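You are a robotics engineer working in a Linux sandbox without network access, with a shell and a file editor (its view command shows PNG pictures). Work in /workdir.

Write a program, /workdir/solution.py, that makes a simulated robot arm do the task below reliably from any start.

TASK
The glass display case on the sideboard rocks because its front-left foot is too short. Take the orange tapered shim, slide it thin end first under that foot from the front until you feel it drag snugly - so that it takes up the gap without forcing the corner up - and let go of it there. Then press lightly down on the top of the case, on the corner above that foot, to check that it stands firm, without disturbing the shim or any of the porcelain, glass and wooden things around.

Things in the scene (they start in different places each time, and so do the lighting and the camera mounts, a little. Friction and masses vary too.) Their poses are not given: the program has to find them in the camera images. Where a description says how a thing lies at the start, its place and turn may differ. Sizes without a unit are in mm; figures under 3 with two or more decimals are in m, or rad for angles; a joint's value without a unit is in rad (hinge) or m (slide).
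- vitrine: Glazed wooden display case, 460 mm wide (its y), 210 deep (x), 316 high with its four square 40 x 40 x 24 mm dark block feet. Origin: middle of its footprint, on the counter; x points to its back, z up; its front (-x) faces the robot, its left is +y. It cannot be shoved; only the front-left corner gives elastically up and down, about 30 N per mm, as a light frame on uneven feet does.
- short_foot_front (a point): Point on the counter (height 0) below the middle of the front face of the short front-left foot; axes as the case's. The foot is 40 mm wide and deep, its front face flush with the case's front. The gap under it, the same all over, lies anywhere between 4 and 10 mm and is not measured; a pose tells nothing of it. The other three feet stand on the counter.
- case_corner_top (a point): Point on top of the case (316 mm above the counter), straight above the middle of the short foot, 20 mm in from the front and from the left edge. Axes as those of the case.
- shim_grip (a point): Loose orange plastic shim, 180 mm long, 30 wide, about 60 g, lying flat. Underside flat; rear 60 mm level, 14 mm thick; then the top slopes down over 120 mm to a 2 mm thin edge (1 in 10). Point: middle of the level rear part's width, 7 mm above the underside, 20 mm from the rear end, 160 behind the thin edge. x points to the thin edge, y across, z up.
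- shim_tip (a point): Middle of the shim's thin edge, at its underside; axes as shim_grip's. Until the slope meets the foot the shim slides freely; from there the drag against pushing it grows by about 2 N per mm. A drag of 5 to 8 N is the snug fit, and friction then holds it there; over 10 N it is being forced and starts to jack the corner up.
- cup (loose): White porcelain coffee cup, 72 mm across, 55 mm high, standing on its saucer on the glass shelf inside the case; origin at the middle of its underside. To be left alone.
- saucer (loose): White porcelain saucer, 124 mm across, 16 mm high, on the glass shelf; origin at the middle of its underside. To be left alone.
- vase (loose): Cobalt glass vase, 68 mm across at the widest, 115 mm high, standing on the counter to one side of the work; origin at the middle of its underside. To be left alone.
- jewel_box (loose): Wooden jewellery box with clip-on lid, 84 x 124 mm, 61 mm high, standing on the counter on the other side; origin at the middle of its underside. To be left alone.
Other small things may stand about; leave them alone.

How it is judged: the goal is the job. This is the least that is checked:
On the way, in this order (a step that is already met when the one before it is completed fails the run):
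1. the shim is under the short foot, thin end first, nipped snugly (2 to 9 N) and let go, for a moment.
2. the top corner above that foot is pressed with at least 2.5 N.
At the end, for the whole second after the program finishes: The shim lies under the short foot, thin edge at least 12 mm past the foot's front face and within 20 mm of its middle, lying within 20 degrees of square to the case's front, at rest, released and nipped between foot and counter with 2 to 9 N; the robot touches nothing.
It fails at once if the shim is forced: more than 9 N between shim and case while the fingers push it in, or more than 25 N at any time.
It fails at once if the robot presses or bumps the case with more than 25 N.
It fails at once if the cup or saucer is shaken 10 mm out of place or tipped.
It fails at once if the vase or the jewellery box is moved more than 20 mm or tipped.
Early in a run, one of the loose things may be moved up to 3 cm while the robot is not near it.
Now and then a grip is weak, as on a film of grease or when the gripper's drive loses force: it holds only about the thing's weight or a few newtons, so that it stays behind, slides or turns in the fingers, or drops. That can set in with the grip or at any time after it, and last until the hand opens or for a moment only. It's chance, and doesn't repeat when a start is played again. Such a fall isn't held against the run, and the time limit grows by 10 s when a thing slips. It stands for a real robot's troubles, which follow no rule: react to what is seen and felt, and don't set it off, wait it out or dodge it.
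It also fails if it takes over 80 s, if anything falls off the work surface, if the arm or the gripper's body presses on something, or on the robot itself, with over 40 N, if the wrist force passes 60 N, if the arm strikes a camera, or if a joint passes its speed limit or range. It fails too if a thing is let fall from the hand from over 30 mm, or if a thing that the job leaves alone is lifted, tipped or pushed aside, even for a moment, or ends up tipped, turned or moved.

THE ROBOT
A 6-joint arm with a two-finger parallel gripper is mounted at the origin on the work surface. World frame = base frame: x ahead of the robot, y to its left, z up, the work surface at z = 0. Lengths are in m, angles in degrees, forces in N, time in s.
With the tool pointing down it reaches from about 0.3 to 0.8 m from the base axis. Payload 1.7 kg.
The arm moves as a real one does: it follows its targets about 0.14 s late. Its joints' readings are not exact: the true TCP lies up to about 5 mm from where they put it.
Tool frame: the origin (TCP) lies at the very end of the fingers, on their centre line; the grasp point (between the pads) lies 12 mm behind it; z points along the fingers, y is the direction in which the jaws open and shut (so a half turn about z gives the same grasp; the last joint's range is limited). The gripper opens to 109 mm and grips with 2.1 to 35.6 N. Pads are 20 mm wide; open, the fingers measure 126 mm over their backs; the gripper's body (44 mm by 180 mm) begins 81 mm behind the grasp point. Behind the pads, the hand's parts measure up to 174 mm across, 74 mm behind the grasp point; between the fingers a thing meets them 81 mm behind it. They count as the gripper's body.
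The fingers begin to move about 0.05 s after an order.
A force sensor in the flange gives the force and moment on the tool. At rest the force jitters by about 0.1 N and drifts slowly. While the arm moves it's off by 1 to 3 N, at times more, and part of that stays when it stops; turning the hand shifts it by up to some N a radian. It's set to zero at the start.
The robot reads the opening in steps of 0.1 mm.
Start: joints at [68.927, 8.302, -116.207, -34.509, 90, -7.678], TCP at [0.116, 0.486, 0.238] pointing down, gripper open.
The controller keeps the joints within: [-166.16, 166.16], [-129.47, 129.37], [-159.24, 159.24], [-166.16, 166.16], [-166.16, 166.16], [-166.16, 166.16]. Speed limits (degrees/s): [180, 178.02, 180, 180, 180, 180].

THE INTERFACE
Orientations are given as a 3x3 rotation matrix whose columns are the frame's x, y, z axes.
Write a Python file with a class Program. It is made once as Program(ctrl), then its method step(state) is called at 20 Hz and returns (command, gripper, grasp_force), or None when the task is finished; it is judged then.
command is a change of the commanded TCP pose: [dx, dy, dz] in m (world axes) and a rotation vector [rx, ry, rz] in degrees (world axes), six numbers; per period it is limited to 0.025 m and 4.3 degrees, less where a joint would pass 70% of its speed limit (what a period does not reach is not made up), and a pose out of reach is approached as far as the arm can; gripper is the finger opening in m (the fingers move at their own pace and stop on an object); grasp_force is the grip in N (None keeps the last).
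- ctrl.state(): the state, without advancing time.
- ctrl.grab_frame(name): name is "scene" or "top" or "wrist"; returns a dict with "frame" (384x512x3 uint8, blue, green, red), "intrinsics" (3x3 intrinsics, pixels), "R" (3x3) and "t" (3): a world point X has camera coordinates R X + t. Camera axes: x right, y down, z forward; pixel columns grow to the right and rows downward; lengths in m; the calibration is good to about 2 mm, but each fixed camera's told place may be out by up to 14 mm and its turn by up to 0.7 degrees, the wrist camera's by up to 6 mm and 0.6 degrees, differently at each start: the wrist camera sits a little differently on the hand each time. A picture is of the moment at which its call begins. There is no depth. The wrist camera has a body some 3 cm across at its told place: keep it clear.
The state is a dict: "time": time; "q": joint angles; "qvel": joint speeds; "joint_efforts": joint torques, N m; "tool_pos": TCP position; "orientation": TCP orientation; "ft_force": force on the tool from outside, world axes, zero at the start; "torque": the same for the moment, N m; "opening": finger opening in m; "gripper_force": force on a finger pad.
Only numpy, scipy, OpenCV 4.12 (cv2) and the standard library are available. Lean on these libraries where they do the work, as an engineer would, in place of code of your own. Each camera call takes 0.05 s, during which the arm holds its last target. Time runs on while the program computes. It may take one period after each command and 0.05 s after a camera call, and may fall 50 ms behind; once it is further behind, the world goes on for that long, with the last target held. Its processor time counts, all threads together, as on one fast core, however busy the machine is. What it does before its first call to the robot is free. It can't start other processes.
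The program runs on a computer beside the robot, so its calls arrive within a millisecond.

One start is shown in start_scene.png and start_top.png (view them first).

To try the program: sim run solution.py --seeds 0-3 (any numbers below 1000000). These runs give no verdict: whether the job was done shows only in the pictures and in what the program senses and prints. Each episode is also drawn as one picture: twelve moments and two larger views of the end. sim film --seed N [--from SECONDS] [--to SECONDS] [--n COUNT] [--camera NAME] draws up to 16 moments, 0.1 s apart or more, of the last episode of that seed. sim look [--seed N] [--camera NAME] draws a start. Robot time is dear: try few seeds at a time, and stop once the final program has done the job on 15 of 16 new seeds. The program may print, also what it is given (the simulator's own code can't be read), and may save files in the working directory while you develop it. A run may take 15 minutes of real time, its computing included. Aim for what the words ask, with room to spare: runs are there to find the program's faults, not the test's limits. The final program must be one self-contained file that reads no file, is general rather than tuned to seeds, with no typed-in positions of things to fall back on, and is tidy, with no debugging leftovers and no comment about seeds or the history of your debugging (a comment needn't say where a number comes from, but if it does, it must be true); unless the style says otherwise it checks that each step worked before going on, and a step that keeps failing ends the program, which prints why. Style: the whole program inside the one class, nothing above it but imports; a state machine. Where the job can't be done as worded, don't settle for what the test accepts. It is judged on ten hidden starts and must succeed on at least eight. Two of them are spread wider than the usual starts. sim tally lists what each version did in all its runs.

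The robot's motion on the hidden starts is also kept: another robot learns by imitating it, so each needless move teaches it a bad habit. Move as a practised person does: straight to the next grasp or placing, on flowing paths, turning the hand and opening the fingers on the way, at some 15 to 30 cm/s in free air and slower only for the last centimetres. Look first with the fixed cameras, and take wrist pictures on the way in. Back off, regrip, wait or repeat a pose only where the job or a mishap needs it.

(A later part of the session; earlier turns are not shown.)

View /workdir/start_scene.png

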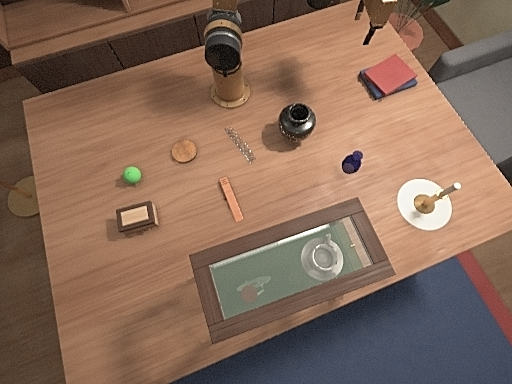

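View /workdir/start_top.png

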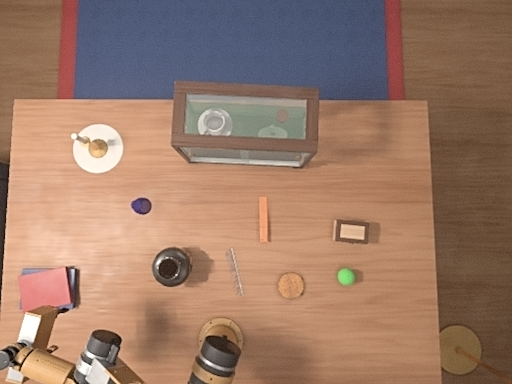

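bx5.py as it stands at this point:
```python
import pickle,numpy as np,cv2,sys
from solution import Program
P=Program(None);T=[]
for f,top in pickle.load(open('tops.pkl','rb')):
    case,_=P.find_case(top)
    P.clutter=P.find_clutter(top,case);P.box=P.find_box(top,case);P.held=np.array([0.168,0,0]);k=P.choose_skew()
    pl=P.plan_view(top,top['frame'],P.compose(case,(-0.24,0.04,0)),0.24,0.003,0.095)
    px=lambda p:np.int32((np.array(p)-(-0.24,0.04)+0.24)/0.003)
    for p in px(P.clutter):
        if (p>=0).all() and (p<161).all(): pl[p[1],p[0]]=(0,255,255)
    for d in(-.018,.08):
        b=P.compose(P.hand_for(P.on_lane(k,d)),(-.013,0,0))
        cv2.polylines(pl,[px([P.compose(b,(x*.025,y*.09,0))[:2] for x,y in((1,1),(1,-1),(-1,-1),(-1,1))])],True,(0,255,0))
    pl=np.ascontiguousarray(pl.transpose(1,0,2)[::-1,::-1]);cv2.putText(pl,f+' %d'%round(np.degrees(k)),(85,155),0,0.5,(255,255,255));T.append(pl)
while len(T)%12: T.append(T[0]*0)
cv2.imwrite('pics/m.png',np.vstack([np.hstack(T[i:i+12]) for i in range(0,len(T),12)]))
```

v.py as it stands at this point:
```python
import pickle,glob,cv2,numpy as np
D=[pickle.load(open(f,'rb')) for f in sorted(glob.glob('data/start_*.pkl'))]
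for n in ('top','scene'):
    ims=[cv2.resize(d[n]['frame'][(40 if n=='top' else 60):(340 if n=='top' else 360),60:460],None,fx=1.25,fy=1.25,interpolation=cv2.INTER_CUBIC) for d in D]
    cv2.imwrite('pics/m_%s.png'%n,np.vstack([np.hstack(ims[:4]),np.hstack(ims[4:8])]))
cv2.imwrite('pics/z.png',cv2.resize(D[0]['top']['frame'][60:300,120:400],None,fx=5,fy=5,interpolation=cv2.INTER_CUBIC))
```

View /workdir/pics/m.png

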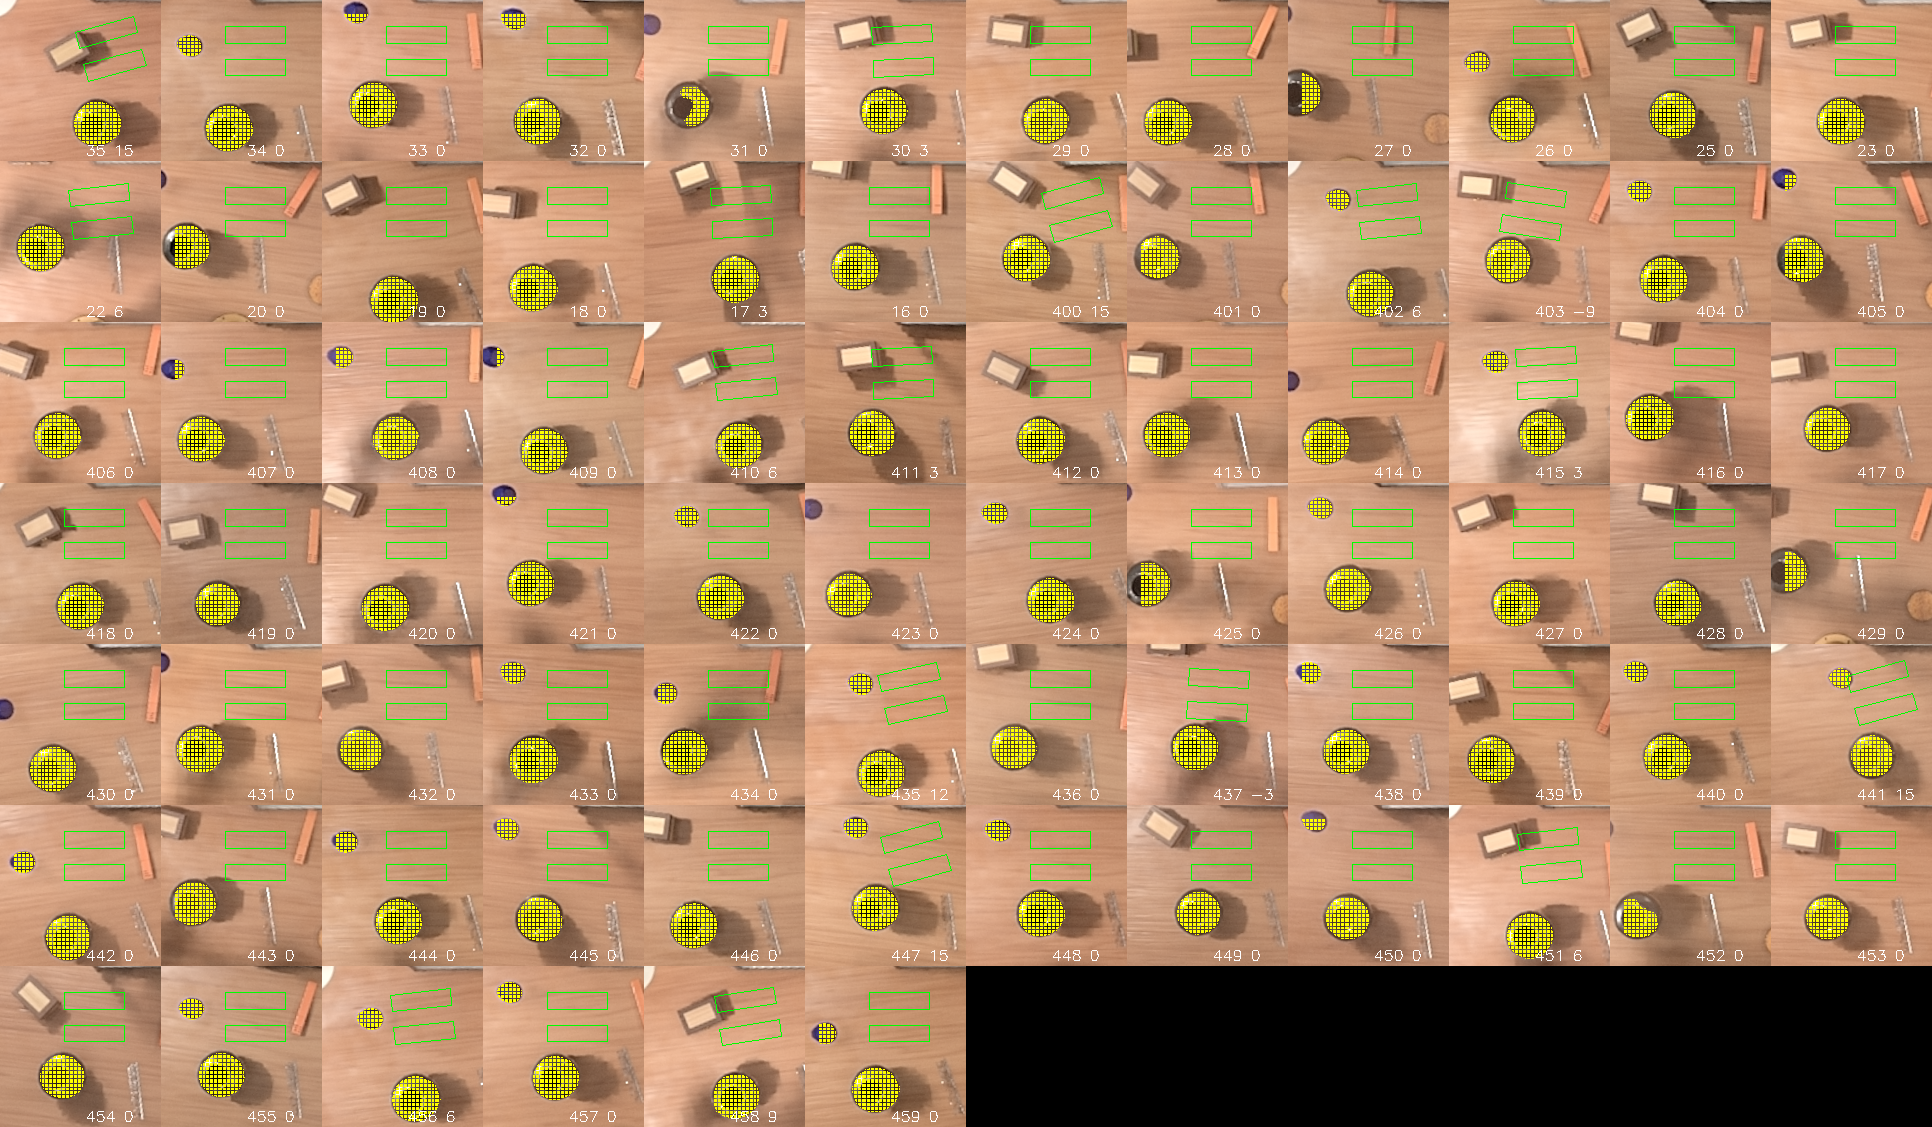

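```bash
cd /workdir && cat solution.py devtail.py > dev.py; for s in 211 441 400 458; do sim run dev.py --seeds $s | tail -8; sim tally | tail -1; done
```

```text
  printed:
    Done: shim 28 mm in at a drag of 5.4 N, corner firm under 4.8 N.
    /workdir/data/run_36_125663.pkl
    survey@0.0 approach@0.1 grip@4.7 carry@5.2 set_down@6.9 slide@8.5 snug@11.0 release@12.6 rise@12.9 press@15.4 leave@16.8
    depth 28.4 travel since free 1.58 slope 2.43 maxdrag 5.4 mu 0.64 c 0.35 skew 15 held [167.8   0.4   0. ] rel [28.2 -2.5 15. ] views 2 foot [ 0.664  0.142 -0.118]
    set_down 3.8; slide 7.3; snug 12.9; press 6.1; 
seed 211 drawn, picture: /workdir/pics/film_53_211.png
1 run
The program as it stands hasn't run.
  printed:
    Done: shim 68 mm in at a drag of 5.5 N, corner firm under 5.6 N.
    /workdir/data/run_37_94640.pkl
    survey@0.0 approach@0.1 grip@4.5 carry@5.1 set_down@6.8 slide@8.1 snug@14.9 release@16.1 rise@16.4 press@18.9 leave@20.2
    depth 67.7 travel since free 2.39 slope 3.00 maxdrag 5.5 mu 0.60 c 0.11 skew 15 held [167.6   0.2   0. ] rel [67.8  8.  15. ] views 3 foot [ 0.633  0.157 -0.111]
    set_down 3.7; slide 12.7; snug 14.6; press 7.1; 
seed 441 drawn, picture: /workdir/pics/film_54_441.png
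1 run
The program as it stands hasn't run.
  printed:
    Done: shim 73 mm in at a drag of 5.3 N, corner firm under 6.2 N.
    /workdir/data/run_38_68600.pkl
    survey@0.0 approach@0.1 grip@4.2 carry@4.8 set_down@6.0 slide@7.7 snug@14.2 release@15.8 rise@16.1 press@18.6 leave@19.8
    depth 72.9 travel since free 3.93 slope 2.05 maxdrag 5.3 mu 0.49 c 0.56 skew 12 held [168.4  -2.3   0. ] rel [73.   7.1 12. ] views 4 foot [0.58  0.095 0.124]
    set_down 3.4; slide 9.0; snug 11.8; press 7.8; 
seed 400 drawn, picture: /workdir/pics/film_55_400.png
1 run
The program as it stands hasn't run.
  printed:
    Done: shim 71 mm in at a drag of 5.4 N, corner firm under 5.8 N.
    /workdir/data/run_39_116572.pkl
    survey@0.0 approach@0.1 grip@4.7 carry@5.2 set_down@6.9 slide@8.6 snug@15.1 release@16.2 rise@16.6 press@19.0 leave@20.4
    depth 71.2 travel since free 1.87 slope 3.04 maxdrag 5.4 mu 0.60 c 0.23 skew 9 held [168.4   0.4   0. ] rel [71.3  5.4  9. ] views 2 foot [ 0.678  0.114 -0.12 ]
    set_down 3.6; slide 8.9; snug 11.6; press 7.7; 
seed 458 drawn, picture: /workdir/pics/film_56_458.png
1 run
The program as it stands hasn't run.
```

```bash
cd /workdir && sim tally | tail -3; sim film --seed 441 --from 6 --to 19 --n 12 --camera scene
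```

View /workdir/pics/film_53_211.png

View /workdir/pics/film_54_441.png

```text
version 12, dev.py: 1 runs, on seeds 211; peak wrist force 1 N, highest fall 0 mm, largest shift of a thing to be left alone 0 mm
version 13, dev.py: 4 runs, on seeds 211,400,441,458; peak wrist force 14 N, highest fall 0 mm, largest shift of a thing to be left alone 0 mm
The program as it stands hasn't run.
picture: /workdir/pics/part_4_441.png
```

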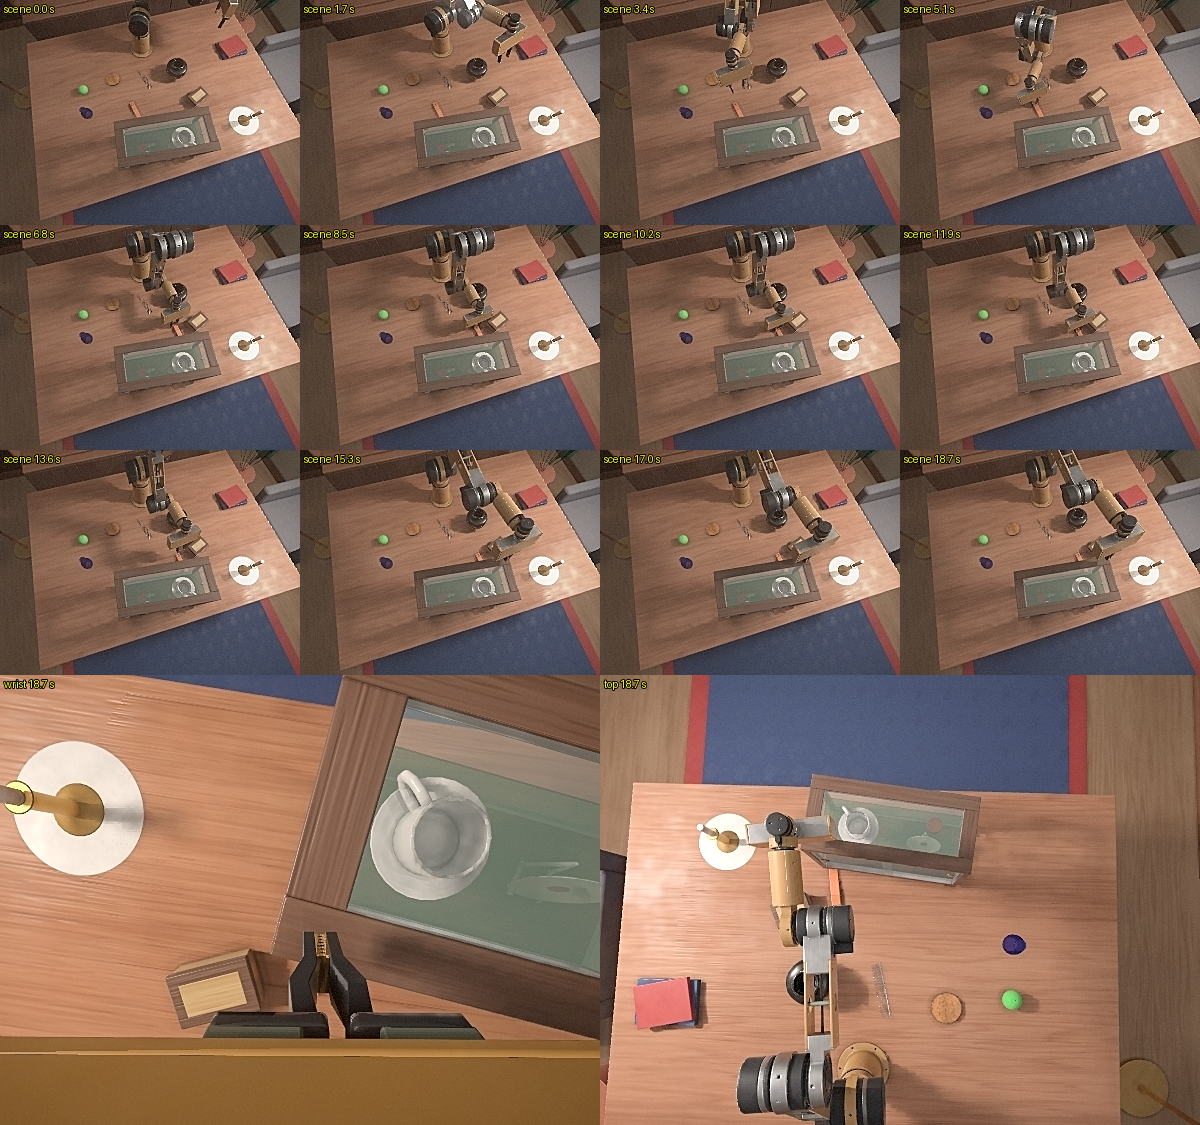

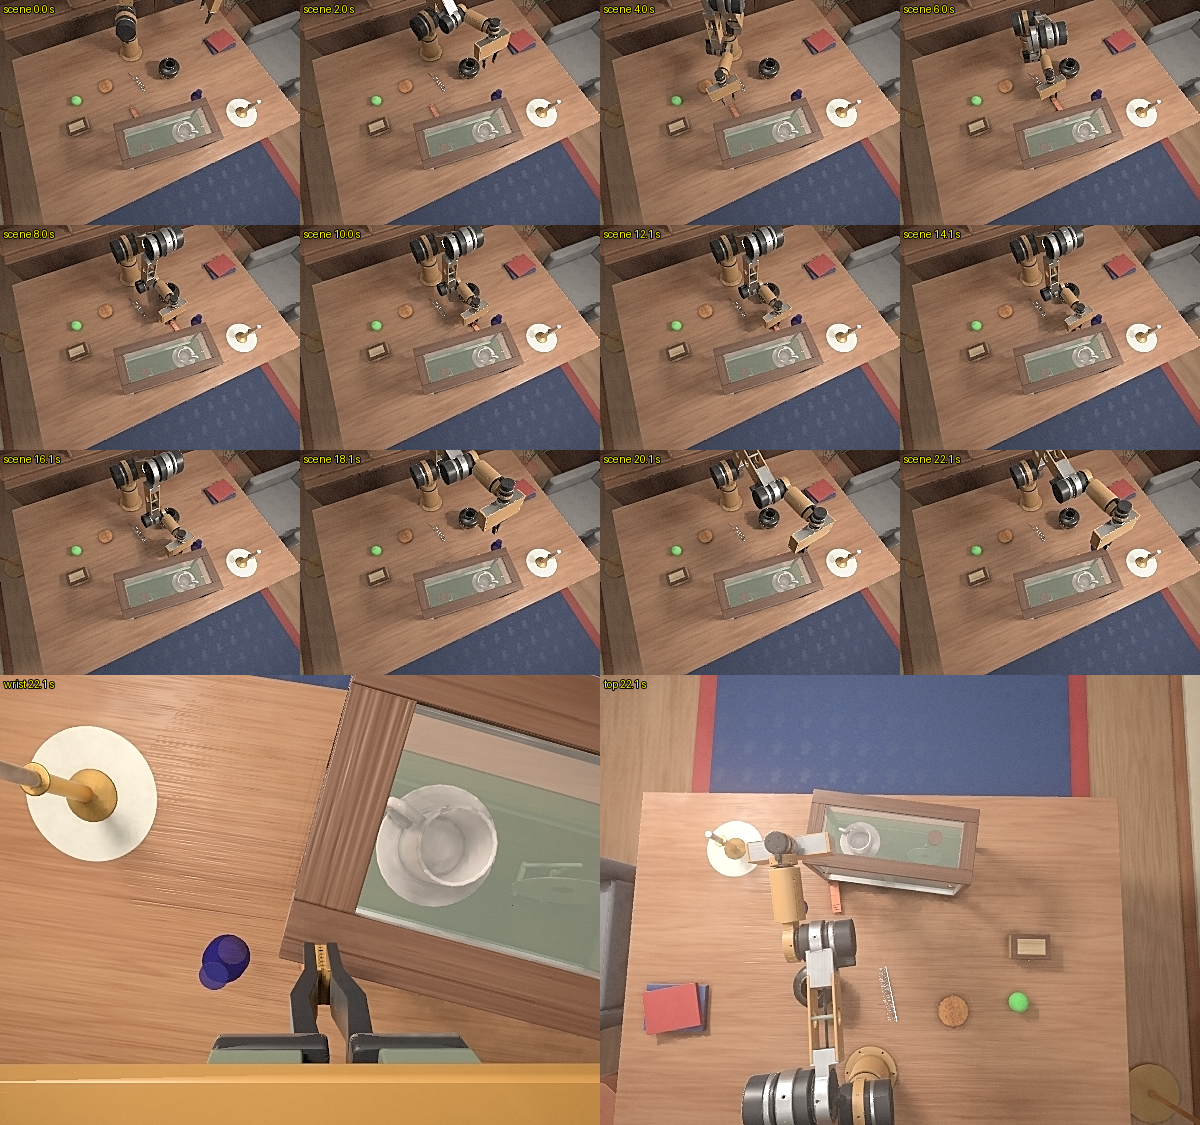

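```bash
cd /workdir && sim run solution.py --seeds 300-303; sim tally | tail -1; sim run solution.py --seeds 304-307; sim tally | tail -1
```

```text
seed 300: ran (17.25 s)
  peaks (forces smoothed over 0.04 s; joint_speed as a share of its limit): {'wrist_N': 12.55, 'joint_speed': 0.47}
  printed:
    Done: shim 19 mm in at a drag of 5.3 N, corner firm under 5.7 N.
seed 301: ran (22.3 s)
  peaks (forces smoothed over 0.04 s; joint_speed as a share of its limit): {'wrist_N': 12.75, 'joint_speed': 0.39}
  printed:
    Done: shim 74 mm in at a drag of 5.5 N, corner firm under 5.5 N.
seed 302: ran (17.05 s)
  peaks (forces smoothed over 0.04 s; joint_speed as a share of its limit): {'wrist_N': 12.13, 'joint_speed': 0.45}
  printed:
    Done: shim 21 mm in at a drag of 5.3 N, corner firm under 5.4 N.
seed 303: ran (17.4 s)
  peaks (forces smoothed over 0.04 s; joint_speed as a share of its limit): {'wrist_N': 10.88, 'joint_speed': 0.39}
  printed:
    Done: shim 19 mm in at a drag of 5.3 N, corner firm under 5.4 N.
seed 300 drawn, picture: /workdir/pics/film_60_300.png
seed 301 drawn, picture: /workdir/pics/film_60_301.png
seed 302 drawn, picture: /workdir/pics/film_60_302.png
seed 303 drawn, picture: /workdir/pics/film_60_303.png
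4 run
version 14, solution.py as it stands: 4 runs, on seeds 300-303; peak wrist force 13 N, highest fall 0 mm, largest shift of a thing to be left alone 0 mm
seed 304: ran (18.15 s)
  peaks (forces smoothed over 0.04 s; joint_speed as a share of its limit): {'wrist_N': 13.4, 'joint_speed': 0.43}
  printed:
    Done: shim 35 mm in at a drag of 5.5 N, corner firm under 5.9 N.
seed 305: ran (19.45 s)
  peaks (forces smoothed over 0.04 s; joint_speed as a share of its limit): {'wrist_N': 15.12, 'joint_speed': 0.42}
  printed:
    Done: shim 44 mm in at a drag of 5.6 N, corner firm under 5.7 N.
seed 306: ran (20.45 s)
  peaks (forces smoothed over 0.04 s; joint_speed as a share of its limit): {'wrist_N': 11.91, 'joint_speed': 0.4}
  printed:
    Done: shim 58 mm in at a drag of 5.3 N, corner firm under 5.4 N.
seed 307: ran (20.3 s)
  peaks (forces smoothed over 0.04 s; joint_speed as a share of its limit): {'wrist_N': 12.19, 'joint_speed': 0.39}
  printed:
    Done: shim 39 mm in at a drag of 5.4 N, corner firm under 5.8 N.
seed 304 drawn, picture: /workdir/pics/film_64_304.png
seed 305 drawn, picture: /workdir/pics/film_64_305.png
seed 306 drawn, picture: /workdir/pics/film_64_306.png
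seed 307 drawn, picture: /workdir/pics/film_64_307.png
4 run
version 14, solution.py as it stands: 8 runs, on seeds 300-307; peak wrist force 15 N, highest fall 0 mm, largest shift of a thing to be left alone 0 mm
```

```bash
cd /workdir && sim run solution.py --seeds 308-311; sim tally | tail -1; sim run solution.py --seeds 312-315; sim tally | tail -1
```

```text
seed 308: ran (20.15 s)
  peaks (forces smoothed over 0.04 s; joint_speed as a share of its limit): {'wrist_N': 11.34, 'joint_speed': 0.35}
  printed:
    Done: shim 45 mm in at a drag of 5.3 N, corner firm under 5.5 N.
seed 309: ran (18.75 s)
  peaks (forces smoothed over 0.04 s; joint_speed as a share of its limit): {'wrist_N': 11.06, 'joint_speed': 0.39}
  printed:
    Done: shim 38 mm in at a drag of 5.5 N, corner firm under 5.4 N.
seed 310: ran (16.95 s)
  peaks (forces smoothed over 0.04 s; joint_speed as a share of its limit): {'wrist_N': 13.78, 'joint_speed': 0.41}
  printed:
    Done: shim 25 mm in at a drag of 5.5 N, corner firm under 5.9 N.
seed 311: ran (17.5 s)
  peaks (forces smoothed over 0.04 s; joint_speed as a share of its limit): {'wrist_N': 12.76, 'joint_speed': 0.45}
  printed:
    Done: shim 28 mm in at a drag of 5.3 N, corner firm under 5.8 N.
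seed 308 drawn, picture: /workdir/pics/film_68_308.png
seed 309 drawn, picture: /workdir/pics/film_68_309.png
seed 310 drawn, picture: /workdir/pics/film_68_310.png
seed 311 drawn, picture: /workdir/pics/film_68_311.png
4 run
version 14, solution.py as it stands: 12 runs, on seeds 300-311; peak wrist force 15 N, highest fall 0 mm, largest shift of a thing to be left alone 0 mm
seed 312: ran (21.15 s)
  peaks (forces smoothed over 0.04 s; joint_speed as a share of its limit): {'wrist_N': 9.6, 'joint_speed': 0.37}
  printed:
    Done: shim 57 mm in at a drag of 5.4 N, corner firm under 5.0 N.
seed 313: ran (18.45 s)
  peaks (forces smoothed over 0.04 s; joint_speed as a share of its limit): {'wrist_N': 15.17, 'joint_speed': 0.4}
  printed:
    Done: shim 35 mm in at a drag of 5.6 N, corner firm under 6.1 N.
seed 314: ran (19.15 s)
  peaks (forces smoothed over 0.04 s; joint_speed as a share of its limit): {'wrist_N': 11.81, 'joint_speed': 0.48}
  printed:
    Trying again: the grip gave way.
    Done: shim 41 mm in at a drag of 5.4 N, corner firm under 6.9 N.
seed 315: ran (22.4 s)
  peaks (forces smoothed over 0.04 s; joint_speed as a share of its limit): {'wrist_N': 12.56, 'joint_speed': 0.39}
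  printed:
    Done: shim 79 mm in at a drag of 5.5 N, corner firm under 5.2 N.
seed 312 drawn, picture: /workdir/pics/film_72_312.png
seed 313 drawn, picture: /workdir/pics/film_72_313.png
seed 314 drawn, picture: /workdir/pics/film_72_314.png
seed 315 drawn, picture: /workdir/pics/film_72_315.png
4 run
version 14, solution.py as it stands: 16 runs, on seeds 300-315; peak wrist force 15 N, highest fall 0 mm, largest shift of a thing to be left alone 0 mm
```

```bash
cd /workdir && python3 - <<'E'
import cv2,glob,numpy as np
T=[];W=[]
for s in range(300,316):
    im=cv2.imread(glob.glob(f'pics/film_*_{s}.png')[0])
    t=cv2.resize(im[745:985,720:1020],None,fx=1.5,fy=1.5,interpolation=cv2.INTER_CUBIC);cv2.putText(t,str(s),(5,20),0,0.7,(255,255,255),2);T.append(t)
    W.append(cv2.resize(im[675:,:600],(400,300)))
cv2.imwrite('pics/m.png',np.vstack([np.hstack(T[i:i+4]) for i in range(0,16,4)]))
cv2.imwrite('pics/z.png',np.vstack([np.hstack(W[i:i+4]) for i in range(0,16,4)]))
E
grep -n "seed\|pickle\|open(" solution.py; awk 'length>120' solution.py; python3 -m pyflakes solution.py 2>&1 | head -3
```

View /workdir/pics/m.png

View /workdir/pics/z.png

```text
281:    def reopen(self):
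```

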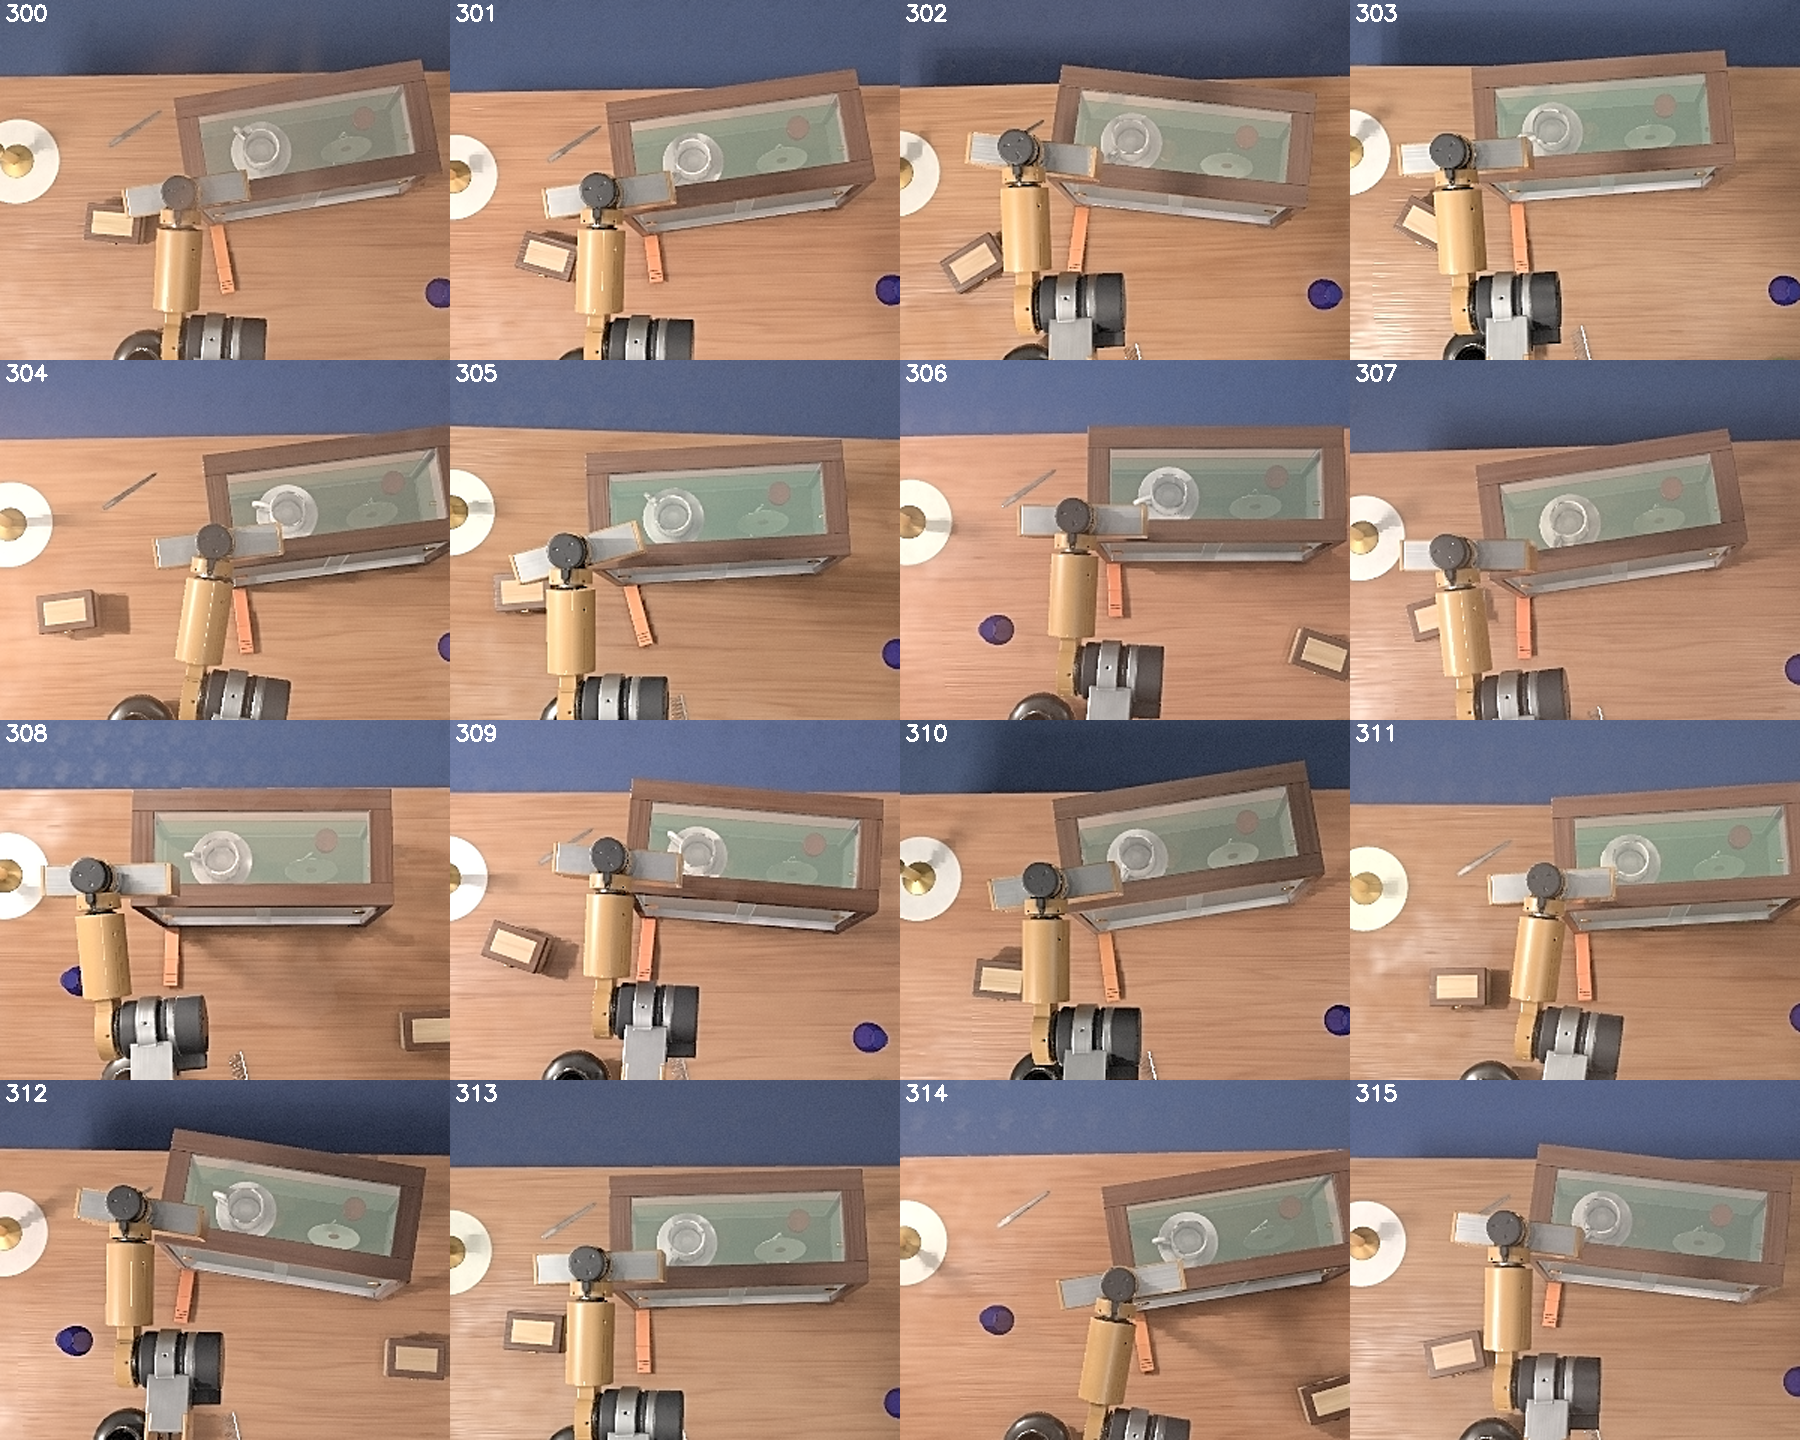

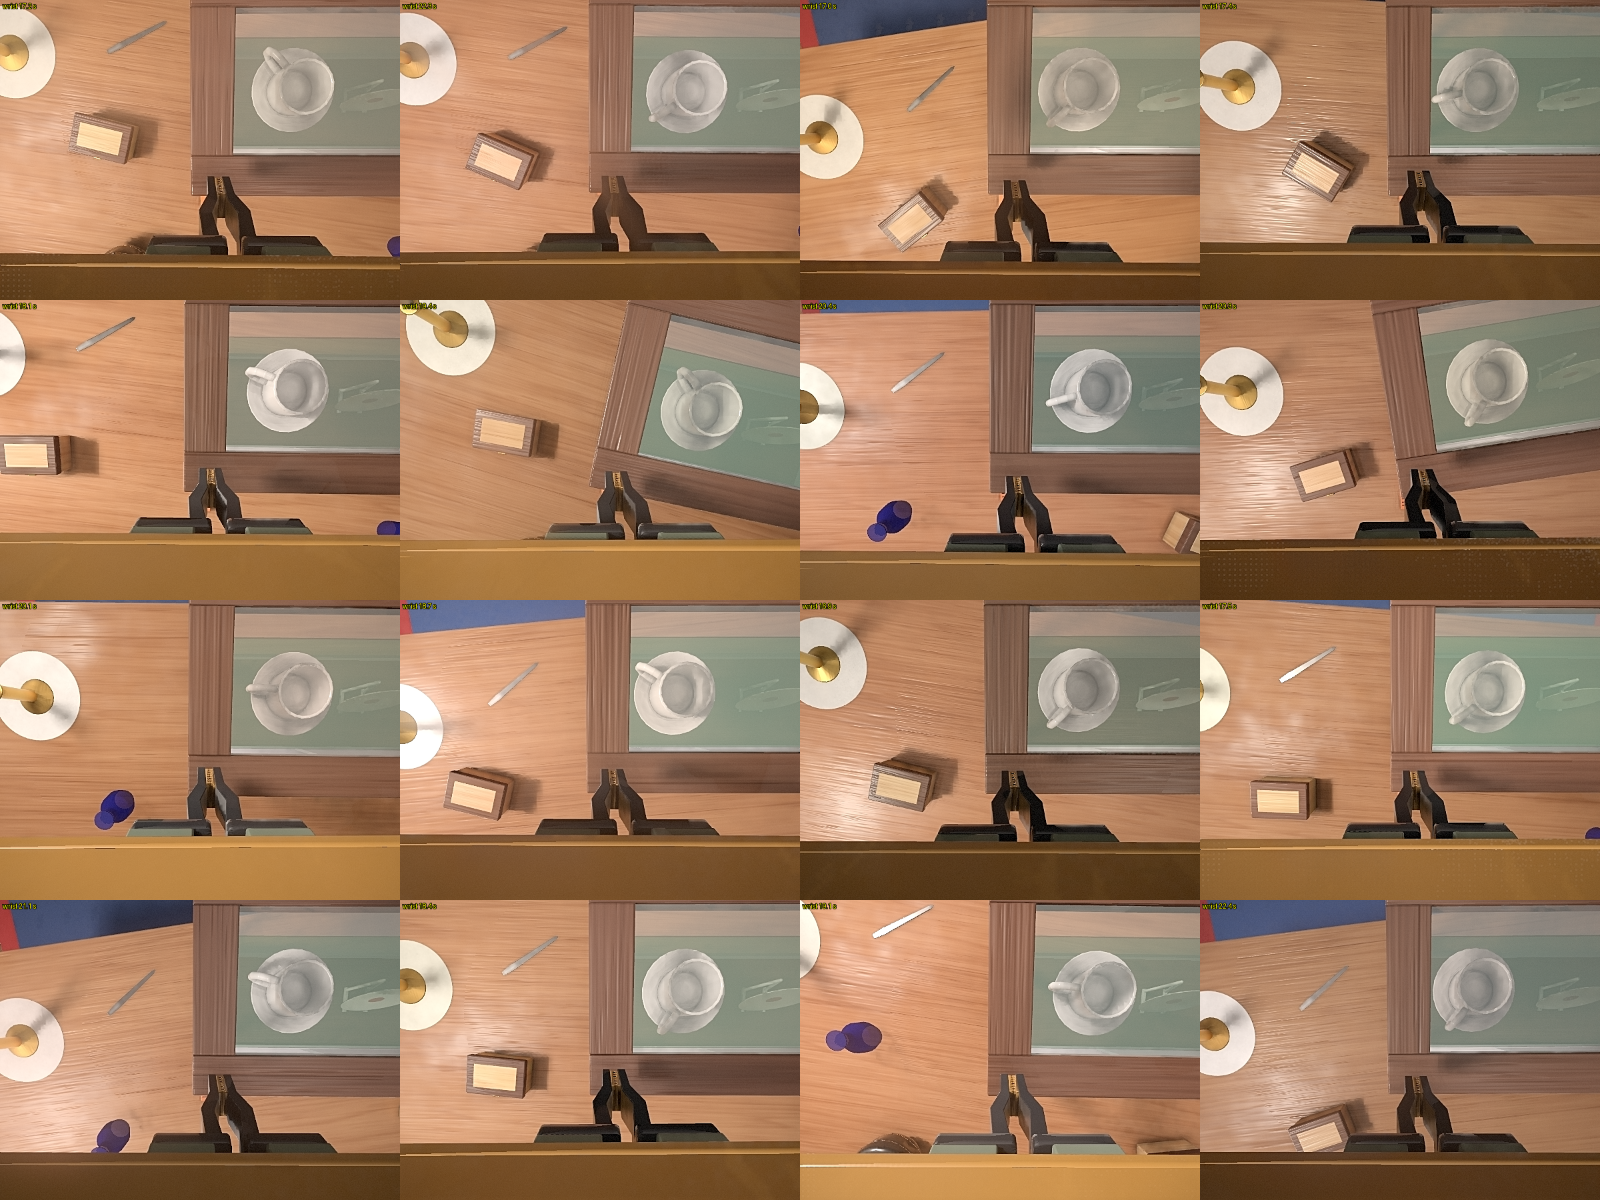

